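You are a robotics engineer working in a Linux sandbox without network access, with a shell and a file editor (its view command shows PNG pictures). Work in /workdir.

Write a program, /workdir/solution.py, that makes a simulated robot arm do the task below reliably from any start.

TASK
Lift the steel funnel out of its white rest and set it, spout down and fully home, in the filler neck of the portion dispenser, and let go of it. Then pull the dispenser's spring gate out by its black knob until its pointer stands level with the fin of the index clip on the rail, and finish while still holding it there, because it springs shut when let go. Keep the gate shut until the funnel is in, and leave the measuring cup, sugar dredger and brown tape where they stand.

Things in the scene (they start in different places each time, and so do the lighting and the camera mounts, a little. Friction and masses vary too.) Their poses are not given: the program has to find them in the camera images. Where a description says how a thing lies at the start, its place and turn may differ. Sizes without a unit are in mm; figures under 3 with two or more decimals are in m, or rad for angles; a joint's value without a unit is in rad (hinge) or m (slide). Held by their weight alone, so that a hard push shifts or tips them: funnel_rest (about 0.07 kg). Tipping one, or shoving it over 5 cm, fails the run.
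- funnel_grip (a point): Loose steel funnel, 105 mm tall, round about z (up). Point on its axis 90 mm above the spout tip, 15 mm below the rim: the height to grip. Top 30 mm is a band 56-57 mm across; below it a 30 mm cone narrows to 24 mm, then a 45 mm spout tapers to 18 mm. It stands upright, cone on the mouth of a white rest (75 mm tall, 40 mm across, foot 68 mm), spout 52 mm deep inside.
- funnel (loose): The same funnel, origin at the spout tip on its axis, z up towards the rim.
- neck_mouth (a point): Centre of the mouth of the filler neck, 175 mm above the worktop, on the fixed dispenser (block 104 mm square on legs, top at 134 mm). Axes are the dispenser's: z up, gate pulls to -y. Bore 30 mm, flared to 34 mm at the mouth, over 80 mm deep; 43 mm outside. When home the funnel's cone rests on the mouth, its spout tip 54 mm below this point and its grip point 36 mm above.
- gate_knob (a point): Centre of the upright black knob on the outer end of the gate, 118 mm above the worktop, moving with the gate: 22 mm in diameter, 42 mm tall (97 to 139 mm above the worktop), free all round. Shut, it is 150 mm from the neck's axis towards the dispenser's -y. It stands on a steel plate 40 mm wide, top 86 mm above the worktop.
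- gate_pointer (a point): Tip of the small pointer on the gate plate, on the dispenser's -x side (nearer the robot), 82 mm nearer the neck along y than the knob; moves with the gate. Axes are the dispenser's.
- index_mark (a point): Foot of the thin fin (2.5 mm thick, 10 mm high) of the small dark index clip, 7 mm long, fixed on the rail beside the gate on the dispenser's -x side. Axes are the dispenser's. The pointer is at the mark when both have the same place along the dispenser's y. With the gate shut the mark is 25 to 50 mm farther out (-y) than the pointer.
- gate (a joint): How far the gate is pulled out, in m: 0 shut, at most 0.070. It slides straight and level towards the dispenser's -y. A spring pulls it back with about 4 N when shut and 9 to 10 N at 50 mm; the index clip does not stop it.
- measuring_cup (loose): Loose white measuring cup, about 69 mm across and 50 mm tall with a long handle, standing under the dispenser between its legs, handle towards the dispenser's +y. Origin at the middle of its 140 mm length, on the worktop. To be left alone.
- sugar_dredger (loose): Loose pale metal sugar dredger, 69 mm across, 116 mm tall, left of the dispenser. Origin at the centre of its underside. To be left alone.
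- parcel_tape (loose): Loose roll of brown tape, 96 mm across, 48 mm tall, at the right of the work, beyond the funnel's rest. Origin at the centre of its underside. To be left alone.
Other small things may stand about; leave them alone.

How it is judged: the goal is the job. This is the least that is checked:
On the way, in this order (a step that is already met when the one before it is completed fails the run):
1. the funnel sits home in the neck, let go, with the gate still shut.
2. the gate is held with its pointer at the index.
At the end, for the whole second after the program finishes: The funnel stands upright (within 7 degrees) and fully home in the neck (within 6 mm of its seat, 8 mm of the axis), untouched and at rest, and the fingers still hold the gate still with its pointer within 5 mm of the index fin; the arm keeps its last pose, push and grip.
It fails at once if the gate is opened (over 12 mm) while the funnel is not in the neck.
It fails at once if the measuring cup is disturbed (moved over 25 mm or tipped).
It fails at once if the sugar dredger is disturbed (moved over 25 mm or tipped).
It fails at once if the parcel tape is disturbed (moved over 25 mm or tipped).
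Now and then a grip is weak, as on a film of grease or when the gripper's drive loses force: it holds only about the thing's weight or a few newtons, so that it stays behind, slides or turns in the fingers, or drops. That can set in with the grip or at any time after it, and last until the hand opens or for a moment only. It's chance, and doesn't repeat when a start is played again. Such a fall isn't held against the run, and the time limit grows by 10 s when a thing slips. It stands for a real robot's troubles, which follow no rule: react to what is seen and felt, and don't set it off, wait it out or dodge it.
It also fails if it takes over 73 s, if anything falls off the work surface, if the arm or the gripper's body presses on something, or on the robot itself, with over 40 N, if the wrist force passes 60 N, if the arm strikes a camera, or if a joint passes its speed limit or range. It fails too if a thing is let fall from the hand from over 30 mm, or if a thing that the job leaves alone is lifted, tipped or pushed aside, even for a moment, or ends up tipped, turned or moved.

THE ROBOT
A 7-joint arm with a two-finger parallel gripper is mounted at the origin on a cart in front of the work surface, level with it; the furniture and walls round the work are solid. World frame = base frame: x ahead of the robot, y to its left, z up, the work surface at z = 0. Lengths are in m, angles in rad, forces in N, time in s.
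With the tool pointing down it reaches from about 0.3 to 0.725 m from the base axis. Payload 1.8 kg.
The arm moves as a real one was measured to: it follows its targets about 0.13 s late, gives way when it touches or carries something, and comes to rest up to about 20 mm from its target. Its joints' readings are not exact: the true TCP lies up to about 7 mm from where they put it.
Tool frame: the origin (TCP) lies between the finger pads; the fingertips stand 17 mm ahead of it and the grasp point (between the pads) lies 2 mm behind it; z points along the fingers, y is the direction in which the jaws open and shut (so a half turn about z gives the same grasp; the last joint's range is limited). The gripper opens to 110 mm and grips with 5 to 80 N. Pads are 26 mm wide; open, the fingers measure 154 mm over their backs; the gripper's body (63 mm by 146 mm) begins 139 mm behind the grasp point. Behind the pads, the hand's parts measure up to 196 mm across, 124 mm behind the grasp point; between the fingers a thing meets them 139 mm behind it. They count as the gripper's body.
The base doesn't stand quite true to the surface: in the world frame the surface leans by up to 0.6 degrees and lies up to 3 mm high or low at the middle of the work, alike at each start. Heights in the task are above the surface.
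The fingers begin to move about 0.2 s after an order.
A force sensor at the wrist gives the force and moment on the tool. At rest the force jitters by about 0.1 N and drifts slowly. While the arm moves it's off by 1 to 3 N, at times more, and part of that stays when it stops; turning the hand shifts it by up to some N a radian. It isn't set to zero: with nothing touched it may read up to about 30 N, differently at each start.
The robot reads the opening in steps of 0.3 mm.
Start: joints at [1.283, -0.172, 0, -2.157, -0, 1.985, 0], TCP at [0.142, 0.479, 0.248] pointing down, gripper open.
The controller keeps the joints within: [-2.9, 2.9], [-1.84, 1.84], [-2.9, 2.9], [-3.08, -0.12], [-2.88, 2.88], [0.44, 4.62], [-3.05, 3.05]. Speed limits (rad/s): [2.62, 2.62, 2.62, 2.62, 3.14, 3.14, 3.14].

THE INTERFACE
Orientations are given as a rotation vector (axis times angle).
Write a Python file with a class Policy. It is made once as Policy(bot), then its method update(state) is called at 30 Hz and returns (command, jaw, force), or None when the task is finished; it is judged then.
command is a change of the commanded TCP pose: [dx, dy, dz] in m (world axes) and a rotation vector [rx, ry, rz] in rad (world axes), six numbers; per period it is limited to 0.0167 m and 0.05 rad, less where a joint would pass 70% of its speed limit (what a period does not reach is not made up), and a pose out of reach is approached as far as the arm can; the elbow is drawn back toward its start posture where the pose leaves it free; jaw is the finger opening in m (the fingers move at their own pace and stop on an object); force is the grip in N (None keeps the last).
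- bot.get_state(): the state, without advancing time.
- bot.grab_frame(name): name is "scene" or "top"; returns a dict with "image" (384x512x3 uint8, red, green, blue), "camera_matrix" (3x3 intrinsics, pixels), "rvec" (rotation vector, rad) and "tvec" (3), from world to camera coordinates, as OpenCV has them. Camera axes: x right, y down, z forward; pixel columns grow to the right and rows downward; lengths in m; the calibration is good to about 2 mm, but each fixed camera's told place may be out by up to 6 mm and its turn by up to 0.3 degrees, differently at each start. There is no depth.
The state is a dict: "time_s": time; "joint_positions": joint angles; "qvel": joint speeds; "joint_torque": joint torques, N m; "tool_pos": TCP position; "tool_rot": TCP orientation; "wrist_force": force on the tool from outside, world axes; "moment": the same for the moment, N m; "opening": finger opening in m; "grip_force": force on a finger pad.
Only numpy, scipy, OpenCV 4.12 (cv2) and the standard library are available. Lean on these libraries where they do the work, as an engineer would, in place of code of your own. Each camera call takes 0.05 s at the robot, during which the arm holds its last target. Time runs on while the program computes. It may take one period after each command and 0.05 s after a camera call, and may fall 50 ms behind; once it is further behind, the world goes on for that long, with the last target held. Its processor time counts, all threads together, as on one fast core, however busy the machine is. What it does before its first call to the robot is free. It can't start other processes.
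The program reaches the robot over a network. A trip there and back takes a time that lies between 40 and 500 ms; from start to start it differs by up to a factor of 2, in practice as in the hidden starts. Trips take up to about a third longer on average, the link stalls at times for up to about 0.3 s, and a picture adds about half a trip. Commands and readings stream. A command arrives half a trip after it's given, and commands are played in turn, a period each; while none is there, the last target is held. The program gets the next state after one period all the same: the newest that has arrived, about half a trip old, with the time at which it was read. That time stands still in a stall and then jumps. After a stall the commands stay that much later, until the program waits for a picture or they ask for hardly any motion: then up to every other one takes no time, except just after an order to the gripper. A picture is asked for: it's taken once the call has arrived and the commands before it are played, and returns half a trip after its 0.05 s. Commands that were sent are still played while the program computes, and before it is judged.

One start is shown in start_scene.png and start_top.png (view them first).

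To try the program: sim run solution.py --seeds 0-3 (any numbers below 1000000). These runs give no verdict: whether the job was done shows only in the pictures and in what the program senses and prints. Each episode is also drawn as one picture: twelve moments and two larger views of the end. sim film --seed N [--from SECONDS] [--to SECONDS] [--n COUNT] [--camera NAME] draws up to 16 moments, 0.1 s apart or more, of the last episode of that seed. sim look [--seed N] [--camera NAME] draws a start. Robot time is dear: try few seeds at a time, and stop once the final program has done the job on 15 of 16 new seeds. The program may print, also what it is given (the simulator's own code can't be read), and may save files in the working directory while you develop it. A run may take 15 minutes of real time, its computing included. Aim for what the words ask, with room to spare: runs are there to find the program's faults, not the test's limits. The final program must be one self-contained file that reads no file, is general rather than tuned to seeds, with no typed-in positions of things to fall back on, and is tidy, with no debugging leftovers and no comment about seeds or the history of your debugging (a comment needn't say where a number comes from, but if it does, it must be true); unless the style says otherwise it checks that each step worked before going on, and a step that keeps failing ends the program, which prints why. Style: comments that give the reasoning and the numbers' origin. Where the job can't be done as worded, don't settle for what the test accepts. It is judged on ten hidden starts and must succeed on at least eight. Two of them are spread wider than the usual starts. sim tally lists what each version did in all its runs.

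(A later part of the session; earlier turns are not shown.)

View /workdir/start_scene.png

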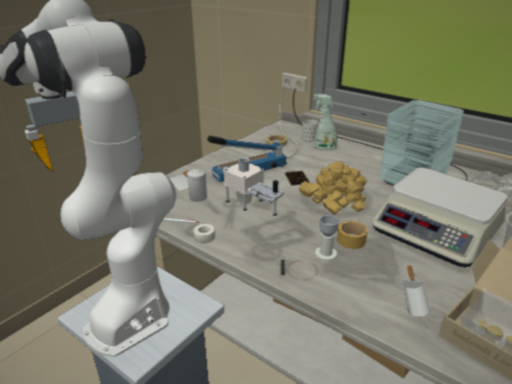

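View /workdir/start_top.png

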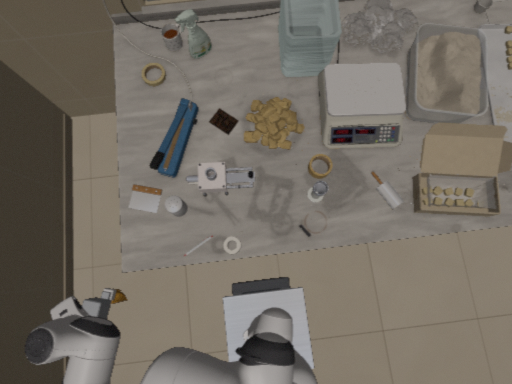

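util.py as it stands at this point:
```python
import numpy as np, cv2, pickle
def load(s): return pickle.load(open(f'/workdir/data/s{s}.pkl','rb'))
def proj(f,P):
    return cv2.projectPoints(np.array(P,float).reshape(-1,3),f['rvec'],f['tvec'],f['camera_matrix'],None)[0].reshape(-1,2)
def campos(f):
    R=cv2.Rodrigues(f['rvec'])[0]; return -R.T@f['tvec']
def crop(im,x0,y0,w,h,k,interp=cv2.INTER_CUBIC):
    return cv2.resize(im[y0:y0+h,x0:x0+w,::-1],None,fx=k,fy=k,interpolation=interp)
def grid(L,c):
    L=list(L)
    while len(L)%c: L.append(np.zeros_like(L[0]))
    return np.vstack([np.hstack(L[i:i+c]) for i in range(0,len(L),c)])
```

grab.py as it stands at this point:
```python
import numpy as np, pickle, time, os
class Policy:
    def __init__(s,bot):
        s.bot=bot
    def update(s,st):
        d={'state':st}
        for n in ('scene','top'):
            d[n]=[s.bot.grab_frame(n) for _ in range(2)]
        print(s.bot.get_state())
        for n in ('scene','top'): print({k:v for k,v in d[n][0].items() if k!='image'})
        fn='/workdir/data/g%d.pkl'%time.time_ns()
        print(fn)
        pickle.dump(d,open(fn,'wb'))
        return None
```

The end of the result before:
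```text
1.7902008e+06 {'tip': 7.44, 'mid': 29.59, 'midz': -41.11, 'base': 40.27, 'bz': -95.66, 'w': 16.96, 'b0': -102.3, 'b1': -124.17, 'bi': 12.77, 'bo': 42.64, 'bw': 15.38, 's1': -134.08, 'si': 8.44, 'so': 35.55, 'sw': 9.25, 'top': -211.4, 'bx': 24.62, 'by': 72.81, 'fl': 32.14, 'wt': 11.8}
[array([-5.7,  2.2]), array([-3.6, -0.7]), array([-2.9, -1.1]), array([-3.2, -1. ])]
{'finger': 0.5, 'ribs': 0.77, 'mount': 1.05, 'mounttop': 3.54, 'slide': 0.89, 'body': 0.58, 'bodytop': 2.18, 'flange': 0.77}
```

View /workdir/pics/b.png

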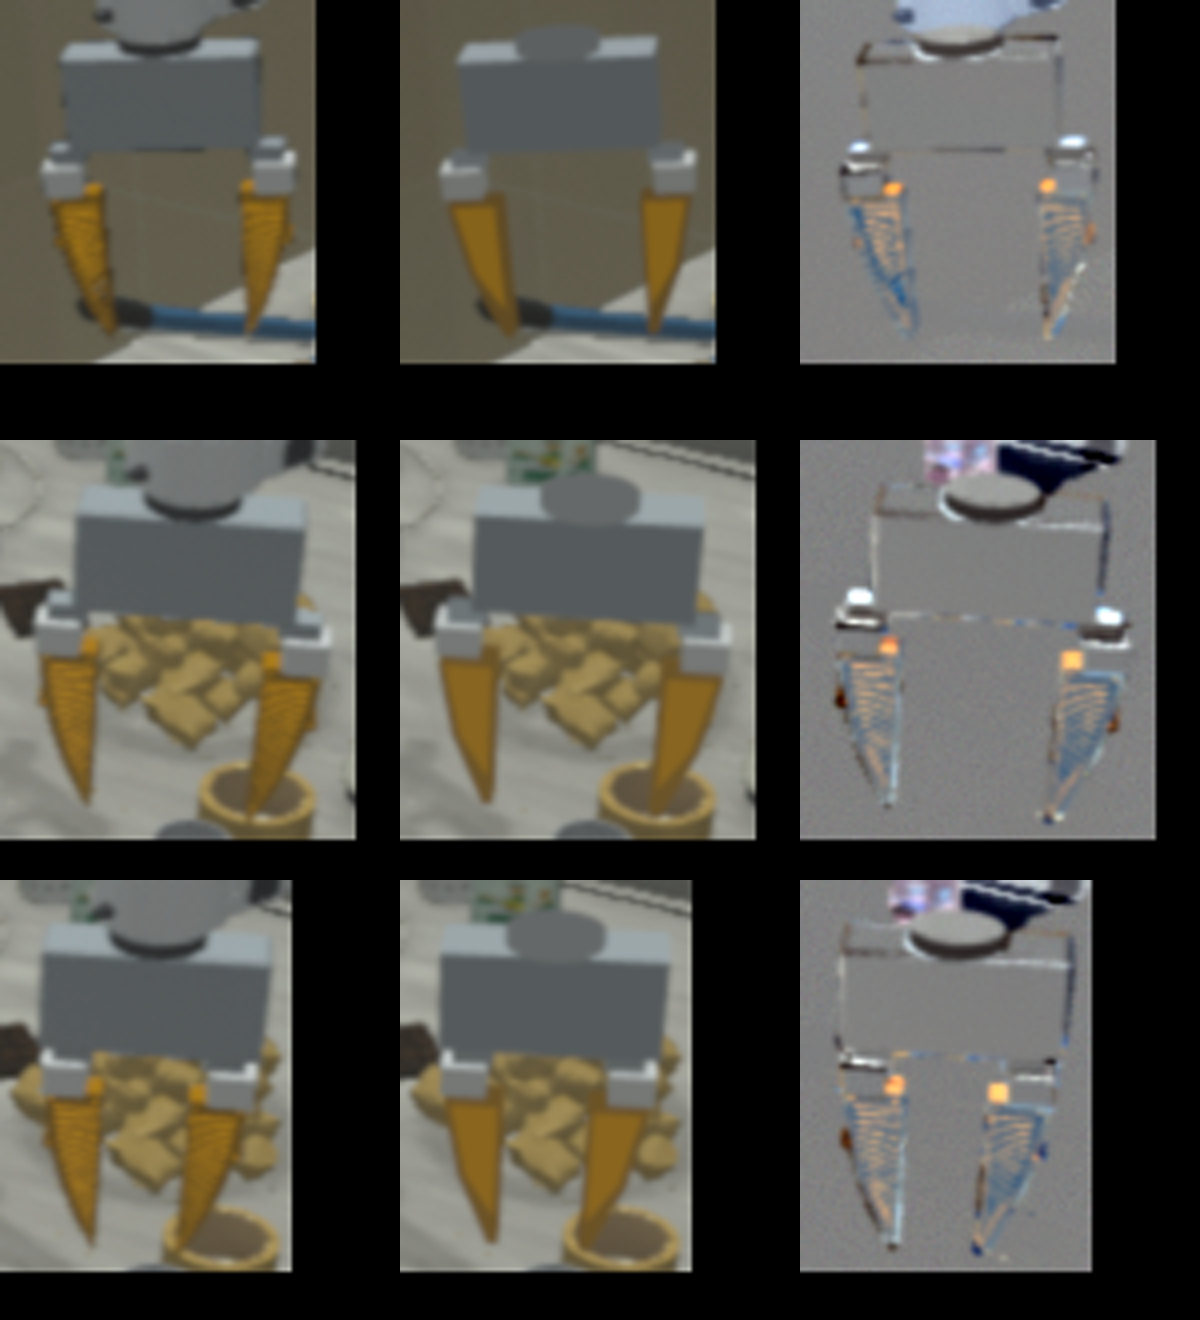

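```bash
cd /workdir; cat > solution.py <<'E'
"""Seat the funnel in the dispenser's neck, then hold the spring gate at its index.

Seeing. A pixel spans 3 to 4 mm, so things are located by drawing a model of them and moving
it until the drawing matches the picture, which resolves a fraction of a pixel. Each camera and
the arm may be out by more than the 8 mm that the spout has to spare in the neck, so only
differences within one camera are trusted: hand to funnel, spout to neck, gate to dispenser.
The arm hides its own work from the top camera, which therefore only sees the bench while the
arm is away; the close work is watched by the scene camera.

Moving. The job is one generator that yields a pose change for each control period.

Shapes are in mm, all else in m, rad, N and s. Sizes are those of the task's description;
the ones it does not give (rails, legs, finger outline) were fitted to camera pictures.
"""
import cv2
import numpy as np
from scipy.spatial.transform import Rotation

cv2.setNumThreads(1)  # all threads' time is charged, so more of them gain nothing

DT = 1 / 30
UP = np.array([0.0, 0.0, 1.0])
UPRIGHT = Rotation.identity()

# From the task's description.
GRIP_HEIGHT = 0.090     # funnel's grip point above its spout tip
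REST_TIP = 0.023        # spout tip above the worktop in the rest: 75 mm less 52 mm
MOUTH_HEIGHT = 0.175
SEAT_DEPTH = 0.054      # spout tip below the mouth when home
BAND_WIDTH = 0.0565
KNOB = np.array([0.0, -0.150, 0.118])  # in the dispenser's frame, gate shut
KNOB_WIDTH = 0.022
JAW_OPEN = 0.110
PAD_SETBACK = 0.002     # grasp point behind the TCP

TRAVEL_HEIGHT = 0.29    # TCP height at which a held spout clears the neck by about 25 mm
GRIP_FORCE = 30.0       # three times the gate spring's greatest pull
TRIES = 4


class Failure(Exception):
    """The job cannot go on; the text says why."""


def unit(vector):
    return vector / np.linalg.norm(vector)


def about_z(angle):
    return Rotation.from_rotvec(angle * UP)


def heading(vector):
    return np.arctan2(vector[1], vector[0])


def hand_down(yaw):
    """Fingers straight down, jaws closing at right angles to the heading `yaw`."""
    return about_z(yaw) * Rotation.from_rotvec([np.pi, 0, 0])


# ---------------------------------------------------------------------------------- shapes
# A shape is a list of (surface name, corner points of a convex part), farthest part first.
# Both cameras look from above and from the robot's side, so one order serves for both.

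# Rough brightness of each surface, the worktop's being 1, as read from camera pictures.
# It serves for searching; fitting solves for the actual colours in each picture.
SHADES = dict(
    foot=0.1, leg=0.3, cup=0.45, spring=0.9, front=0.45, side=0.45, top=2.0, edge=0.3, steel=1.15,
    clip=0.1, clip_top=0.45, knob=0.03, screw=0.1, neck=0.25, lip=1.2, bore=0.4,
    tube=0.55, white=2.6, spout=0.3, cone=0.25, band=0.3, rim=1.15, wall=0.3, bowl=0.7,
    finger=0.35, ribs=0.5, mount=0.7, mount_top=2.3, slide=0.6, body=0.4, body_top=1.4, flange=0.5)

_ANGLES = np.linspace(0, 2 * np.pi, 24, endpoint=False)
_CIRCLE = np.column_stack([np.cos(_ANGLES), np.sin(_ANGLES), np.zeros(24)])


def disc(radius, z, x=0, y=0):
    return _CIRCLE * radius + (x, y, z)


def frustum(r0, z0, r1, z1, x=0, y=0):
    return np.vstack([disc(r0, z0, x, y), disc(r1, z1, x, y)])


def box(xs, ys, zs):
    return np.array([(x, y, z) for x in xs for y in ys for z in zs], float)


def slab(xs, ys, bottom, top, side="edge", face="steel"):
    """A box whose upper face is lit differently from its sides."""
    return [(side, box(xs, ys, (bottom, top))), (face, box(xs, ys, (top,)))]


def placed(parts, origin, rotation=UPRIGHT):
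    to_world = rotation.as_matrix().T * 1e-3
    return [(name, points @ to_world + origin) for name, points in parts]


def dispenser_shape(x, y, yaw, mark, gate=0.0):
    """`mark` is the gate travel that brings the pointer to the fin, `gate` the actual travel."""
    def leg(a, b):
        return [("foot", frustum(7.2, 0, 7.2, 6.5, a, b)), ("leg", frustum(4.5, 6.5, 4.5, 74, a, b))]

    block = (-51.7, 51.7)
    fin, pointer, knob = -68 - mark * 1e3, -68 - gate * 1e3, -150 - gate * 1e3
    parts = leg(45, 45) + leg(45, -45) + [("cup", frustum(26, 0, 33.5, 50))]
    parts += leg(-45, 45) + leg(-45, -45) + leg(0, -150)
    parts += [("spring", frustum(13, 52, 13, 101, 0, 98)[:, [0, 2, 1]]),
              ("front", box(block, block, (70.5, 134))), ("side", box(block[:1], block, (70.5, 134))),
              ("top", box((-30, 30), (-52, -50), (82.4,)))]
    parts += slab((-40, 40), (-145, -156), 68, 73.3) + slab((32.2, 39.8), (-52, -156), 73.3, 83.4)
    parts += slab((-19.6, 19.6), (-50, knob - 15.3), 81.2, 86)
    parts += slab((-20, -29.6), (pointer - 1.5, pointer + 1.5), 81.2, 86)
    parts += slab((-39.8, -32.2), (-52, -156), 73.3, 83.4)
    parts += slab((-31.2, -42.1), (fin - 3.2, fin + 3.2), 74, 85, "clip", "clip_top")
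    parts += slab((-29.5, -39.8), (fin - 1, fin + 1), 85, 95, "clip", "clip_top")
    parts += [("leg", frustum(5.6, 86, 5.6, 97, 0, knob)), ("knob", frustum(10.6, 97, 10.6, 139, 0, knob)),
              ("top", box(block, block, (134,)))]
    parts += [("screw", frustum(4.6, 134, 4.6, 136, a, b)) for a in (-45, 45) for b in (-45, 45)]
    parts += [("neck", frustum(19.7, 134, 19.7, 175)), ("lip", disc(20.5, 175)), ("bore", disc(16, 175))]
    return placed(parts, (x, y, 0), about_z(yaw))


def funnel_shape(tip, rotation, eye, sunk=False):
    """The funnel as seen from `eye`; `sunk` leaves out what the rest or the neck hides."""
    parts = [("cone", frustum(16.8, 53, 28, 75))] if sunk else [
        ("spout", frustum(8.7, 0, 11.7, 45)), ("cone", frustum(11.7, 45, 28, 75))]
    parts += [("band", frustum(28, 75, 28, 104))]
    sight = rotation.inv().apply(eye - tip) - 0.105 * UP
    if sight[2] <= 0:
        return placed(parts[::-1], tip, rotation)
    parts += [("rim", disc(28, 104)), ("wall", disc(26, 104))]
    # The inside of the cone shows where the band's two ends, 30 mm apart, overlap in the view.
    opening = disc(26, 0)[:, :2].astype(np.float32)
    area, overlap = cv2.intersectConvexConvex(opening, opening + np.float32(30 * sight[:2] / sight[2]))
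    if area > 0:
        parts += [("bowl", np.insert(overlap.reshape(-1, 2), 2, 104, axis=1))]
    return placed(parts, tip, rotation)


def rest_shape(x, y):
    return placed([("tube", frustum(33.5, 0, 33.5, 3.5)), ("white", disc(33.5, 3.5)),
                   ("tube", frustum(19.6, 3.5, 19.6, 75)), ("white", disc(19.6, 75))], (x, y, 0))


def loaded_rest_shape(x, y, eye):
    return rest_shape(x, y) + funnel_shape(np.array([x, y, REST_TIP]), UPRIGHT, eye, sunk=True)


def hand_shape(state, shift):
    """The gripper where the arm says it is, plus `shift`; its -x side faces the camera."""
    parts = []
    for side in (-1, 1):
        def ys(*from_pad):
            return [side * (state["opening"] * 500 + y) for y in from_pad]

        outline = [box((-12, 12), ys(0, 7), (17,)), box((-17, 17), ys(29.5), (-41,)),
                   box((-17, 17), ys(0, 40), (-96,))]
        ribs = [box((-17,), ys(4), (-10,)), box((-17,), ys(23.5), (-41,)), box((-17,), ys(4, 35), (-96,))]
        parts += [("finger", np.vstack(outline)), ("ribs", np.vstack(ribs))]
        parts += slab((-15.5, 15.5), ys(13, 43), -102, -124, "mount", "mount_top")
        parts += [("slide", box((-9, 9), ys(8.5, 35.5), (-124, -134)))]
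    parts += slab((-24.6, 24.6), (-73, 73), -141, -211.4, "body", "body_top")
    parts += [("flange", frustum(32, -211.4, 32, -221))]
    return placed(parts, state["tool_pos"] + shift, Rotation.from_rotvec(state["tool_rot"]))


# ---------------------------------------------------------------------------------- vision

# Places on the worktop that are searched: a 3 mm grid over the arm's reach ahead of the cart.
GRID = np.stack(np.meshgrid(np.arange(0.25, 0.80, 0.003), np.arange(-0.60, 0.50, 0.003), [0.0],
                            indexing="ij"), -1)[:, :, 0]


class View:
    """One picture with its calibration, in linear light, the worktop's brightness being 1."""

    BLUR = {"top": 0.6, "scene": 0.75}  # Gaussian sigma in pixels, fitted to pictures

    def __init__(self, name, frame, level=None):
        self.blur = self.BLUR[name]
        rotation = Rotation.from_rotvec(frame["rvec"]).as_matrix()
        self.eye = -rotation.T @ frame["tvec"]
        self.matrix = frame["camera_matrix"] @ rotation
        light = (frame["image"].astype(np.float32) / 255) ** 2.2
        self.level = level or float(np.median(self.sample(light, GRID)))
        self.image = light / self.level

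    def project(self, points):
        rays = (points - self.eye) @ self.matrix.T
        return rays[..., :2] / rays[..., 2:]

    def sample(self, image, points, origin=0):
        pixels = (self.project(points) - origin).astype(np.float32)
        return cv2.remap(image, pixels, None, cv2.INTER_LINEAR)

    def shift(self, near, left, up):
        """A displacement at `near` in the two directions that this camera can tell apart."""
        return left * unit(np.cross(UP, near - self.eye)) + up * UP


class Patch:
    """The part of a picture round a shape, and the means to fit the shape to it.

    `behind` is a picture of the same place without the shape. If there is none, what lies
    behind the shape's outline is continued inwards from the pixels just outside it.
    """

    FINE = 5        # drawing is this many times finer than the pixels
    OUTLIER = 0.25  # brightness misfit at which a pixel counts half

    def __init__(self, view, shape, behind=None, margin=7):
        pixels = view.project(np.vstack([points for _, points in shape]))
        self.corner = np.maximum(pixels.min(0).astype(int) - margin, 0)
        right, bottom = np.maximum(pixels.max(0).astype(int) + margin + 1, 0)
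        self.window = np.s_[self.corner[1]:bottom, self.corner[0]:right]
        self.view = view
        self.size = view.image[self.window].shape[:2]
        if min(self.size) == 0:
            raise Failure("a thing to be measured is out of the camera's view")
        self.seen = view.image[self.window].reshape(-1, 3)
        self.behind = None if behind is None else behind[self.window].reshape(-1, 3)
        names = sorted({name for name, _ in shape} | {"rim", "wall", "bowl"})  # these come and go
        self.columns = {name: i + 1 for i, name in enumerate(names)}
        self.shades = np.float32([[SHADES[name]] for name in names])
        first_bins = np.arange(len(self.seen)).reshape(self.size) * (len(names) + 1)
        self.bins = first_bins.repeat(self.FINE, 0).repeat(self.FINE, 1)

    def cover(self, shape):
        """The share that each surface has in each pixel; column 0 is the background's."""
        canvas = np.zeros(self.bins.shape, np.uint8)
        for name, points in shape:
            fine = (self.view.project(points) - self.corner + 0.5) * self.FINE - 0.5
            hull = cv2.convexHull(np.rint(fine * 16).astype(np.int32))
            cv2.fillConvexPoly(canvas, hull, self.columns[name], shift=4)
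        count = len(self.columns) + 1
        shares = np.bincount((self.bins + canvas).ravel(), minlength=len(self.seen) * count)
        shares = shares.astype(np.float32).reshape(*self.size, count) / self.FINE ** 2
        return cv2.GaussianBlur(shares, (0, 0), self.view.blur).reshape(-1, count)

    def background(self, cover):
        if self.behind is not None:
            return self.behind
        free = np.float32(cover[:, :1] > 0.97)
        known = np.hstack([self.seen * free, free]).reshape(*self.size, 4)
        spread = known + 1e-2 * cv2.GaussianBlur(known, (0, 0), 1.2) + 1e-5 * cv2.GaussianBlur(known, (0, 0), 4)
        return (spread[..., :3] / (spread[..., 3:] + 1e-12)).reshape(-1, 3)

    def paint(self, cover, background):
        """Best colours of the surfaces; returns them, the pixels' misfits and their weights."""
        shares, wanted = cover[:, 1:], self.seen - cover[:, :1] * background
        weight = np.ones((len(wanted), 1), np.float32)
        pull = 0.3  # towards the usual shade; it only tells on surfaces of a pixel or so
        for _ in range(2):
            weighted = (shares * weight).T
            colours = np.linalg.solve(weighted @ shares + pull * np.eye(len(self.shades), dtype=np.float32),
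                                      weighted @ wanted + pull * self.shades).clip(0)
            misfit = wanted - shares @ colours
            weight = 1 / (1 + np.mean(misfit ** 2, 1, keepdims=True) / self.OUTLIER ** 2)
        return colours, misfit, weight

    def cost(self, shape):
        cover = self.cover(shape)
        return -np.log(self.paint(cover, self.background(cover))[2]).sum()

    def best(self, model, candidates):
        return min(candidates, key=lambda values: self.cost(model(*values)))

    def fit(self, model, start, steps):
        """Reweighted Gauss-Newton on the arguments of `model`.

        A drawing changes in jumps, so slopes are taken over `steps` worth about a millimetre.
        """
        values = np.array(start, float)
        for _ in range(20):
            cover = self.cover(model(*values))
            background = self.background(cover)
            colours, misfit, weight = self.paint(cover, background)
            slopes = []
            for step in np.diag(steps):
                change = (self.cover(model(*values + step)) - self.cover(model(*values - step))) / 2
                slopes.append((change[:, 1:] @ colours + change[:, :1] * background).ravel())
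            slopes = np.array(slopes)
            weighted = slopes * weight.repeat(3)
            move = np.linalg.solve(weighted @ slopes.T + 1e-3 * np.eye(len(steps)), weighted @ misfit.ravel())
            values += move * steps
            if np.abs(move).max() < 0.07:
                break
        return values


def likeness(view, model, cells):
    """Correlation of the picture with `model(x, y)` at each place of GRID.

    A thing's look changes slowly with its place, so one drawing serves each cell of the grid.
    """
    grey = np.sqrt(view.image.mean(2))

    def in_cell(places):
        centre = places.mean((0, 1))
        shape = model(*centre[:2])
        patch = Patch(view, shape, margin=3)
        cover = patch.cover(shape)
        drawing = np.sqrt(cover[:, :1] + cover[:, 1:] @ patch.shades).reshape(patch.size)
        middle = np.vstack([points for _, points in shape]).mean(0) - centre
        inset = view.project(centre + middle) - patch.corner
        corners = view.project(places + middle) - inset
        low = np.maximum(corners.min((0, 1)).astype(int), 0)
        high = corners.max((0, 1)).astype(int) + patch.size[::-1] + 2
        match = cv2.matchTemplate(grey[low[1]:high[1], low[0]:high[0]], drawing, cv2.TM_CCOEFF_NORMED)
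        return view.sample(match, places + middle, inset + low)

    return np.block([[in_cell(places) for places in np.array_split(strip, cells[1], axis=1)]
                     for strip in np.array_split(GRID, cells[0])])


def peak(scores, what):
    if scores.max() < 0.5:
        raise Failure(f"the {what} is not to be seen")
    return GRID[np.unravel_index(scores.argmax(), scores.shape)]


def close_to(place):
    """Mask of GRID within the 30 mm by which the cameras can disagree about `place`."""
    return np.linalg.norm(GRID[..., :2] - place[:2], axis=2) < 0.03


def find_dispenser(top, scene):
    """(x, y, yaw, mark) by the top camera and by the scene camera."""
    def refine(view, place, yaw):
        patch = Patch(view, dispenser_shape(*place[:2], yaw, midway))
        pose = patch.fit(lambda *p: dispenser_shape(*p, midway), (*place[:2], yaw), (0.001, 0.001, 0.01))
        # The clip is too small to draw a fit to itself from afar: try it all along the rail.
        start = patch.best(dispenser_shape, [(*pose, mark) for mark in np.arange(0.023, 0.054, 0.002)])
        return patch.fit(dispenser_shape, start, (0.001, 0.001, 0.01, 0.001))

    midway = 0.0375
    scores = {yaw: likeness(top, lambda x, y: dispenser_shape(x, y, yaw, midway), (1, 2))
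              for yaw in np.radians(np.arange(-48, 49, 6))}  # its -x side is nearer the robot
    yaw = max(scores, key=lambda angle: scores[angle].max())
    by_top = refine(top, peak(scores[yaw], "dispenser"), yaw)
    scores = likeness(scene, lambda x, y: dispenser_shape(x, y, *by_top[2:]), (3, 6))
    return by_top, refine(scene, peak(scores * close_to(by_top), "dispenser"), by_top[2])


def find_loaded_rest(top, scene):
    """(x, y) of the funnel in its rest, by the top camera and by the scene camera."""
    views = (top, scene)
    models = [lambda x, y, eye=view.eye: loaded_rest_shape(x, y, eye) for view in views]
    scores = [likeness(view, model, (4, 8)) for view, model in zip(views, models)]
    agreed = peak(np.minimum(scores[0], cv2.dilate(scores[1], np.ones((15, 15)))), "funnel")
    places = []
    for view, model, score in zip(views, models, scores):
        start = peak(score * close_to(agreed), "funnel")[:2]
        places.append(Patch(view, model(*start)).fit(model, start, (0.001, 0.001)))
    return places


def painted_out(view, shape):
    """The view's picture with `shape` covered over by its surroundings."""
    patch = Patch(view, shape)
    image = view.image.copy()
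    image[patch.window] = patch.background(patch.cover(shape)).reshape(*patch.size, 3)
    return image


def hand_error(view, state, behind):
    """Where the camera sees the hand, less where the arm says it is."""
    def model(left, up):
        return hand_shape(state, view.shift(state["tool_pos"], left, up))

    found = Patch(view, model(0, 0), behind).fit(model, (0, 0), (0.001, 0.001))
    return view.shift(state["tool_pos"], *found)


def on_sight_line(view, seen, expected):
    """The likeliest point on the camera's line of sight through `seen`.

    One camera leaves the range open. It is settled between the known height of `seen` and the
    place on the worktop `expected` from the other camera, the height being taken to be 1.5
    times as accurate.
    """
    ray = unit(seen - view.eye)
    weights = np.array([1, 1, 1.5 ** 2])
    miss = np.append((expected - seen)[:2], 0)
    return seen + ray * (miss @ ray) / (weights @ ray ** 2)


# ---------------------------------------------------------------------------------- motion

class Arm:
    """Motions as generators of commands.

    `position` and `rotation` are the pose that the hand is meant to have. Friction and load
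    leave it some mm off its target, so trims are sent on top of the planned motion.
    """

    def __init__(self, state):
        self.state = state
        self.fresh = True
        self.position = np.array(state["tool_pos"])
        self.rotation = Rotation.from_rotvec(state["tool_rot"])
        self.jaw = JAW_OPEN
        self.lag = 0.35  # from a command to the reading of its effect; measured in the survey

    def read(self, state):
        self.fresh = state["time_s"] > self.state["time_s"]
        self.state = state

    @property
    def tcp(self):
        return np.array(self.state["tool_pos"])

    @property
    def attitude(self):
        return Rotation.from_rotvec(self.state["tool_rot"])

    @property
    def force(self):
        return np.array(self.state["wrist_force"])

    @property
    def gain(self):
        """Share of an error to correct per period: half per lag, and none on a stale reading."""
        return self.fresh * 0.5 * DT / self.lag

    def error(self):
        return np.append(self.position - self.tcp, (self.rotation * self.attitude.inv()).as_rotvec())

    def holds(self, width):
        return abs(self.state["opening"] - width) < 0.006

    def step_to(self, position, rotation):
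        command = np.append(position - self.position, (rotation * self.rotation.inv()).as_rotvec())
        self.position, self.rotation = position, rotation
        return command

    def wait(self, seconds):
        for _ in range(round(seconds / DT)):
            yield np.zeros(6)

    def travel(self, position, rotation=None, speed=0.3):
        """Smooth move on an arc round the base, which keeps the hand clear of the robot."""
        def polar(p):
            return np.array([np.hypot(p[0], p[1]), heading(p), p[2]])

        start, first = polar(self.position), self.rotation
        change = polar(position) - start
        turn = np.zeros(3) if rotation is None else (rotation * first.inv()).as_rotvec()
        length = np.linalg.norm(change * (1, start[0], 1))
        # The square root keeps the acceleration of short moves under about 1 m/s^2.
        seconds = max(length / speed, np.sqrt(5 * length), np.linalg.norm(turn) / 0.75, 0.2)
        for share in (1 - np.cos(np.linspace(0, np.pi, round(seconds / DT) + 1)[1:])) / 2:
            radius, angle, z = start + share * change
            yield self.step_to(np.array([radius * np.cos(angle), radius * np.sin(angle), z]),
                               Rotation.from_rotvec(share * turn) * first)

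    def rise_to(self, height):
        yield from self.travel(np.append(self.position[:2], height))

    def settle(self, tolerance=0.001):
        """Trim until the hand has stayed at its pose for five readings, for 2 s at the most."""
        yield from self.wait(self.lag)
        good = 0
        for _ in range(round(2 / DT)):
            error = self.error()
            within = np.linalg.norm(error[:3]) < tolerance and np.linalg.norm(error[3:]) < 8 * tolerance
            good = good + self.fresh if within else 0
            if good == 5:
                return
            yield self.gain * error

    def creep(self, offset, speed, force_limit=np.inf):
        """Straight move, trimmed sideways; stops and returns True if it meets `force_limit`."""
        along, unloaded = unit(offset), self.force
        periods = max(round(np.linalg.norm(offset) / speed / DT), 1)
        for period in range(periods + round(self.lag / DT)):
            if (unloaded - self.force) @ along > force_limit:
                return True
            error = self.error()
            error[:3] -= along * (error[:3] @ along)
            advance = offset / periods * (period < periods)
            yield self.step_to(self.position + advance, self.rotation) + self.gain * error
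        return False

    def set_jaw(self, width):
        """Order an opening, and wait until the fingers have started and stopped again."""
        self.jaw = width
        yield from self.wait(self.lag + 0.2)
        steady = 0
        while steady < 4:
            before = self.state["opening"]
            yield np.zeros(6)
            steady = steady + self.fresh if abs(self.state["opening"] - before) < 0.0005 else 0


# ---------------------------------------------------------------------------------- the job

class Policy:
    def __init__(self, bot):
        self.bot = bot
        self.arm = Arm(bot.get_state())
        self.commands = self.job()

    def update(self, state):
        self.arm.read(state)
        try:
            command = next(self.commands)
        except StopIteration:
            return None
        except Failure as reason:
            self.report(f"giving up: {reason}")
            return None
        return command, self.arm.jaw, GRIP_FORCE

    def report(self, text):
        print(f"{self.arm.state['time_s']:5.1f} s  {text}")

    def look(self):
        view = View("scene", self.bot.grab_frame("scene"), self.scene.level)
        self.arm.read(self.bot.get_state())
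        return view

    def job(self):
        self.survey()
        yield from self.take_from_rest()
        yield from self.seat_funnel()
        yield from self.pull_gate()

    def survey(self):
        frames, delays = {}, []
        for name in ("top", "scene"):
            asked = self.bot.get_state()["time_s"]
            frames[name] = self.bot.grab_frame(name)
            delays.append(self.bot.get_state()["time_s"] - asked)
        self.arm.lag = np.clip(0.15 + 0.75 * min(delays), 0.25, 0.8)
        self.top, self.scene = View("top", frames["top"]), View("scene", frames["scene"])
        self.disp_top, self.disp_scene = find_dispenser(self.top, self.scene)
        self.rest_top, self.rest_scene = find_loaded_rest(self.top, self.scene)
        self.yaw, self.mark = (self.disp_top + self.disp_scene)[2:] / 2
        self.report(f"{delays} disp {self.disp_top} {self.disp_scene - self.disp_top} rest {self.rest_top} {self.rest_scene-self.rest_top}")

    def facing(self, place):
        return hand_down(heading(place - self.scene.eye))

    def take_from_rest(self):
        arm = self.arm
        height = REST_TIP + GRIP_HEIGHT
        by_top, by_scene = np.append(self.rest_top, height), np.append(self.rest_scene, height)
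        yield from arm.travel(by_top + 0.13 * UP, self.facing(by_top), 0.35)
        yield from arm.travel(by_top + 0.055 * UP)
        yield from arm.settle(0.003)
        view = self.look()
        error = hand_error(view, arm.state, self.scene.image)
        grip = on_sight_line(view, by_scene - error, by_top)
        self.top_error = by_top - grip
        self.report(f"hand {error*1e3} top_error {self.top_error*1e3}")
        yield from arm.travel(grip + 0.05 * UP)
        yield from arm.creep(-(0.05 + PAD_SETBACK) * UP, 0.06, 5)
        yield from arm.settle()
        yield from arm.set_jaw(0)
        self.tip = arm.attitude.inv().apply(grip - GRIP_HEIGHT * UP - arm.tcp)
        self.tip[1] = 0
        self.turn = arm.attitude.inv()
        self.report(f"opening {arm.state['opening']} {self.tip*1e3}")
        yield from arm.creep(0.06 * UP, 0.06)
        yield from arm.rise_to(TRAVEL_HEIGHT)

    def seat_funnel(self):
        arm = self.arm
        expected = np.append(self.disp_top[:2], MOUTH_HEIGHT) - self.top_error
        rotation = self.facing(expected)
        yield from arm.travel(expected + 0.025 * UP - rotation.apply(self.tip), rotation)
        yield from arm.settle(0.003)
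        view = self.look()
        error = hand_error(view, arm.state, self.scene.image)
        hand = hand_shape(arm.state, error)
        def model(left, up, pitch, roll):
            R = arm.attitude * Rotation.from_rotvec([roll, pitch, 0])
            return hand + funnel_shape(arm.tcp + error + R.apply(self.tip) + view.shift(arm.tcp, left, up), R * self.turn, view.eye)
        patch = Patch(view, model(0, 0, 0, 0), self.scene.image)
        free = patch.fit(model, (0, 0, 0, 0), (0.001, 0.001, 0.02, 0.02))
        fixed = patch.fit(lambda a, b: model(a, b, 0, 0), (0, 0), (0.001, 0.001))
        mouth = on_sight_line(view, np.append(self.disp_scene[:2], MOUTH_HEIGHT) - error - view.shift(arm.tcp, *fixed), expected)
        self.report(f"hand {error*1e3} free {free*1e3} fixed {fixed*1e3} mouth-exp {(mouth-expected)*1e3} open {arm.state['opening']}")
        yield from arm.travel(mouth + 0.012 * UP - rotation.apply(self.tip))
        yield from arm.settle()
        hit = yield from arm.creep(-0.055 * UP, 0.025, 4)
        if not hit:
            hit = yield from arm.creep(-0.025 * UP, 0.012, 3)
        yield from arm.wait(0.6)
        self.report(f"hit {hit} tip-mouth {(arm.tcp + arm.attitude.apply(self.tip) - mouth)*1e3}")
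        self.look()
        yield from arm.set_jaw(0.09)
        self.mouth = mouth
        yield from arm.rise_to(0.27)

    def pull_gate(self):
        arm = self.arm
        offset = about_z(self.yaw).apply(KNOB)
        out = about_z(self.yaw).apply([0, -1, 0])
        expected = self.mouth - MOUTH_HEIGHT * UP + offset
        yield from arm.travel(np.append(expected[:2], 0.26), hand_down(self.yaw))
        arm.jaw = 0.06
        yield from arm.travel(expected + 0.06 * UP)
        yield from arm.settle(0.003)
        view = self.look()
        error = hand_error(view, arm.state, self.scene.image)
        knob = on_sight_line(view, np.append(self.disp_scene[:2], 0) + offset - error, expected)
        self.report(f"hand {error*1e3} knob-exp {(knob-expected)*1e3}")
        yield from arm.travel(knob + 0.055 * UP)
        yield from arm.creep(-0.055 * UP, 0.06, 5)
        yield from arm.settle()
        yield from arm.set_jaw(0)
        start = arm.tcp
        behind = painted_out(self.scene, dispenser_shape(*self.disp_scene))
        gate = 0
        for _ in range(3):
            yield from arm.creep(out * (self.mark - gate), 0.04)
            yield from arm.settle()
            view = self.look()
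            error = hand_error(view, arm.state, self.scene.image)
            hand = hand_shape(arm.state, error)
            def model(gate):
                return hand[:5] + dispenser_shape(*self.disp_scene, gate) + hand[5:]
            patch = Patch(view, model(0.04), behind)
            gate, = patch.fit(model, patch.best(model, [(g,) for g in np.arange(0, 0.07, 0.004)]), (0.001,))
            self.report(f"gate {gate*1e3:.1f} arm {(arm.tcp-start)@out*1e3:.1f} {(arm.tcp-knob)@out*1e3:.1f} mark {self.mark*1e3:.1f} hand {error*1e3} open {arm.state['opening']}")
            if abs(gate - self.mark) < 0.001:
                break
E
cat > dev.py <<'E'
import sys, pickle, time, numpy as np
np.set_printoptions(precision=4,suppress=True,linewidth=200)
S={}; exec(compile(open('/workdir/solution.py').read(),'solution','exec'),S)
class Bot:
    def __init__(s,b): s.b=b; s.shots=[]
    def get_state(s): return s.b.get_state()
    def grab_frame(s,n):
        f=s.b.grab_frame(n); s.shots.append((n,f,s.b.get_state())); return f
class Policy:
    def __init__(s,bot): s.bot=Bot(bot); s.p=S['Policy'](s.bot); s.log=[]
    def meddle(s,st,c): return c
    def update(s,st):
        try: c=s.p.update(st)
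        except Exception:
            import traceback; print(traceback.format_exc()); c=None
        s.log.append((st,s.p.arm.position.copy(),c))
        if c is None:
            fn='/workdir/data/g%d.pkl'%time.time_ns(); print(fn)
            pickle.dump((s.log,s.bot.shots,{k:v for k,v in vars(s.p).items() if isinstance(v,(np.ndarray,float))}),open(fn,'wb'))
            return None
        return s.meddle(st,c)
E
cat > run.sh <<'E'
sim run ${2:-dev.py} --seeds $1 | awk '/^seed/{s=$2; sub(":","",s)} /workdir\/data/{system("mv " $1 " data/r" s ".pkl"); next} {print}'
E
cat > t1.py <<'E'
from util import *; import solution as S, time, sys
np.set_printoptions(precision=1,suppress=True,linewidth=200)
pk=S.peak
def peak(sc,w):
    p=pk(sc,w); print('%.2f/%.2f'%(sc.max(),(sc*~S.close_to(p)).max()),end=' '); return p
S.peak=peak
for s in range(int(sys.argv[1]),int(sys.argv[2])):
    d=load(s); t=time.time(); T,C=S.View('top',d['top'][0]),S.View('scene',d['scene'][0])
    a,b=S.find_dispenser(T,C); t1=time.time(); c,e=S.find_loaded_rest(T,C)
    print(s,a*1e3,(b-a)*1e3,c*1e3,(e-c)*1e3,'%.1f %.1f'%(t1-t,time.time()-t1))
E
OMP_NUM_THREADS=1 python3 t1.py 0 12
```

```text
0.84/0.31 0.69/0.32 0.84/0.45 0.84/0.00 0.85/0.35 0 [ 515.4   88.9 -293.    26.4] [-0.2  0.6 -1.8 -2.7] [ 446.1 -323.1] [-3.9 -2.1] 0.6 0.1
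0.80/0.32 0.51/0.18 0.84/0.47 0.84/0.00 0.90/0.55 1 [641.2  70.1 361.4  39.6] [ 8.  -4.8 -2.2 -0.4] [ 488.  -219.3] [ 5.6 -7. ] 0.6 0.1
0.85/0.31 0.67/0.29 0.80/0.48 0.82/0.18 0.80/0.39 2 [ 506.   101.2 -238.4   31.9] [-6.3  5.4 -4.  -2.1] [ 524.2 -221.9] [-8.   5.2] 0.6 0.1
0.85/0.33 0.65/0.30 0.85/0.47 0.85/0.00 0.88/0.55 3 [538.8  35.1 107.9  39.5] [-2.8  5.   0.5 -1.9] [ 514.9 -217.6] [-2.   6.4] 0.6 0.1
0.72/0.33 0.64/0.30 0.89/0.44 0.90/-0.00 0.89/0.43 4 [ 682.7  121.6 -251.5   39.2] [-2.5 -2.7  6.9 -1.3] [ 574.5 -269.1] [-0.2 -4.5] 0.6 0.1
0.89/0.31 0.73/0.36 0.85/0.46 0.90/0.13 0.85/0.44 5 [ 530.4  229.3 -104.1   39.1] [-6.   0.9  4.4 -0.8] [ 475.9 -287.5] [-2.4  0.4] 0.5 0.1
0.73/0.31 0.64/0.31 0.82/0.48 0.89/0.12 0.82/0.33 6 [638.9  -3.6 -31.3  35. ] [11.5 14.3 -5.5 -0.6] [ 516.6 -306.7] [ 7.8 10.8] 0.6 0.1
0.76/0.30 0.61/0.32 0.87/0.45 0.87/-0.00 0.91/0.00 7 [ 633.6   84.7 -141.3   27.6] [ 0.1 -2.5 -7.8 -0.8] [ 381.6 -362.9] [-4.7 -1.2] 0.6 0.1
0.72/0.33 0.51/0.36 0.84/0.47 0.84/-0.00 0.90/0.46 8 [588.3 129.2 248.8  41. ] [ 5.7 -1.2  1.  -2.4] [ 376.7 -450.9] [ 4.7 -0.9] 0.6 0.1
0.82/0.32 0.68/0.30 0.84/0.49 0.87/0.00 0.84/0.46 9 [509.7 118.9 240.8  26.3] [-4.4  6.6 -2.2 -0.1] [ 530.  -224.9] [-6.1  5. ] 0.6 0.1
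0.83/0.29 0.66/0.35 0.77/0.46 0.88/0.14 0.77/0.29 10 [ 501.2   -0.5 -201.2   45.4] [ 9.4  4.9  1.7 -1.2] [ 582.8 -270.4] [8.3 1.6] 0.6 0.1
0.81/0.29 
Traceback (most recent call last):
  File "/workdir/t1.py", line 9, in <module>
    a,b=S.find_dispenser(T,C); t1=time.time(); c,e=S.find_loaded_rest(T,C)
        ~~~~~~~~~~~~~~~~^^^^^
  File "/workdir/solution.py", line 344, in find_dispenser
    return by_top, refine(scene, peak(scores * close_to(by_top), "dispenser"), by_top[2])
                                 ~~~~^^^^^^^^^^^^^^^^^^^^^^^^^^^^^^^^^^^^^^^^
  File "/workdir/t1.py", line 5, in peak
    p=pk(sc,w); print('%.2f/%.2f'%(sc.max(),(sc*~S.close_to(p)).max()),end=' '); return p
  File "/workdir/solution.py", line 320, in peak
    raise Failure(f"the {what} is not to be seen")
solution.Failure: the dispenser is not to be seen
```

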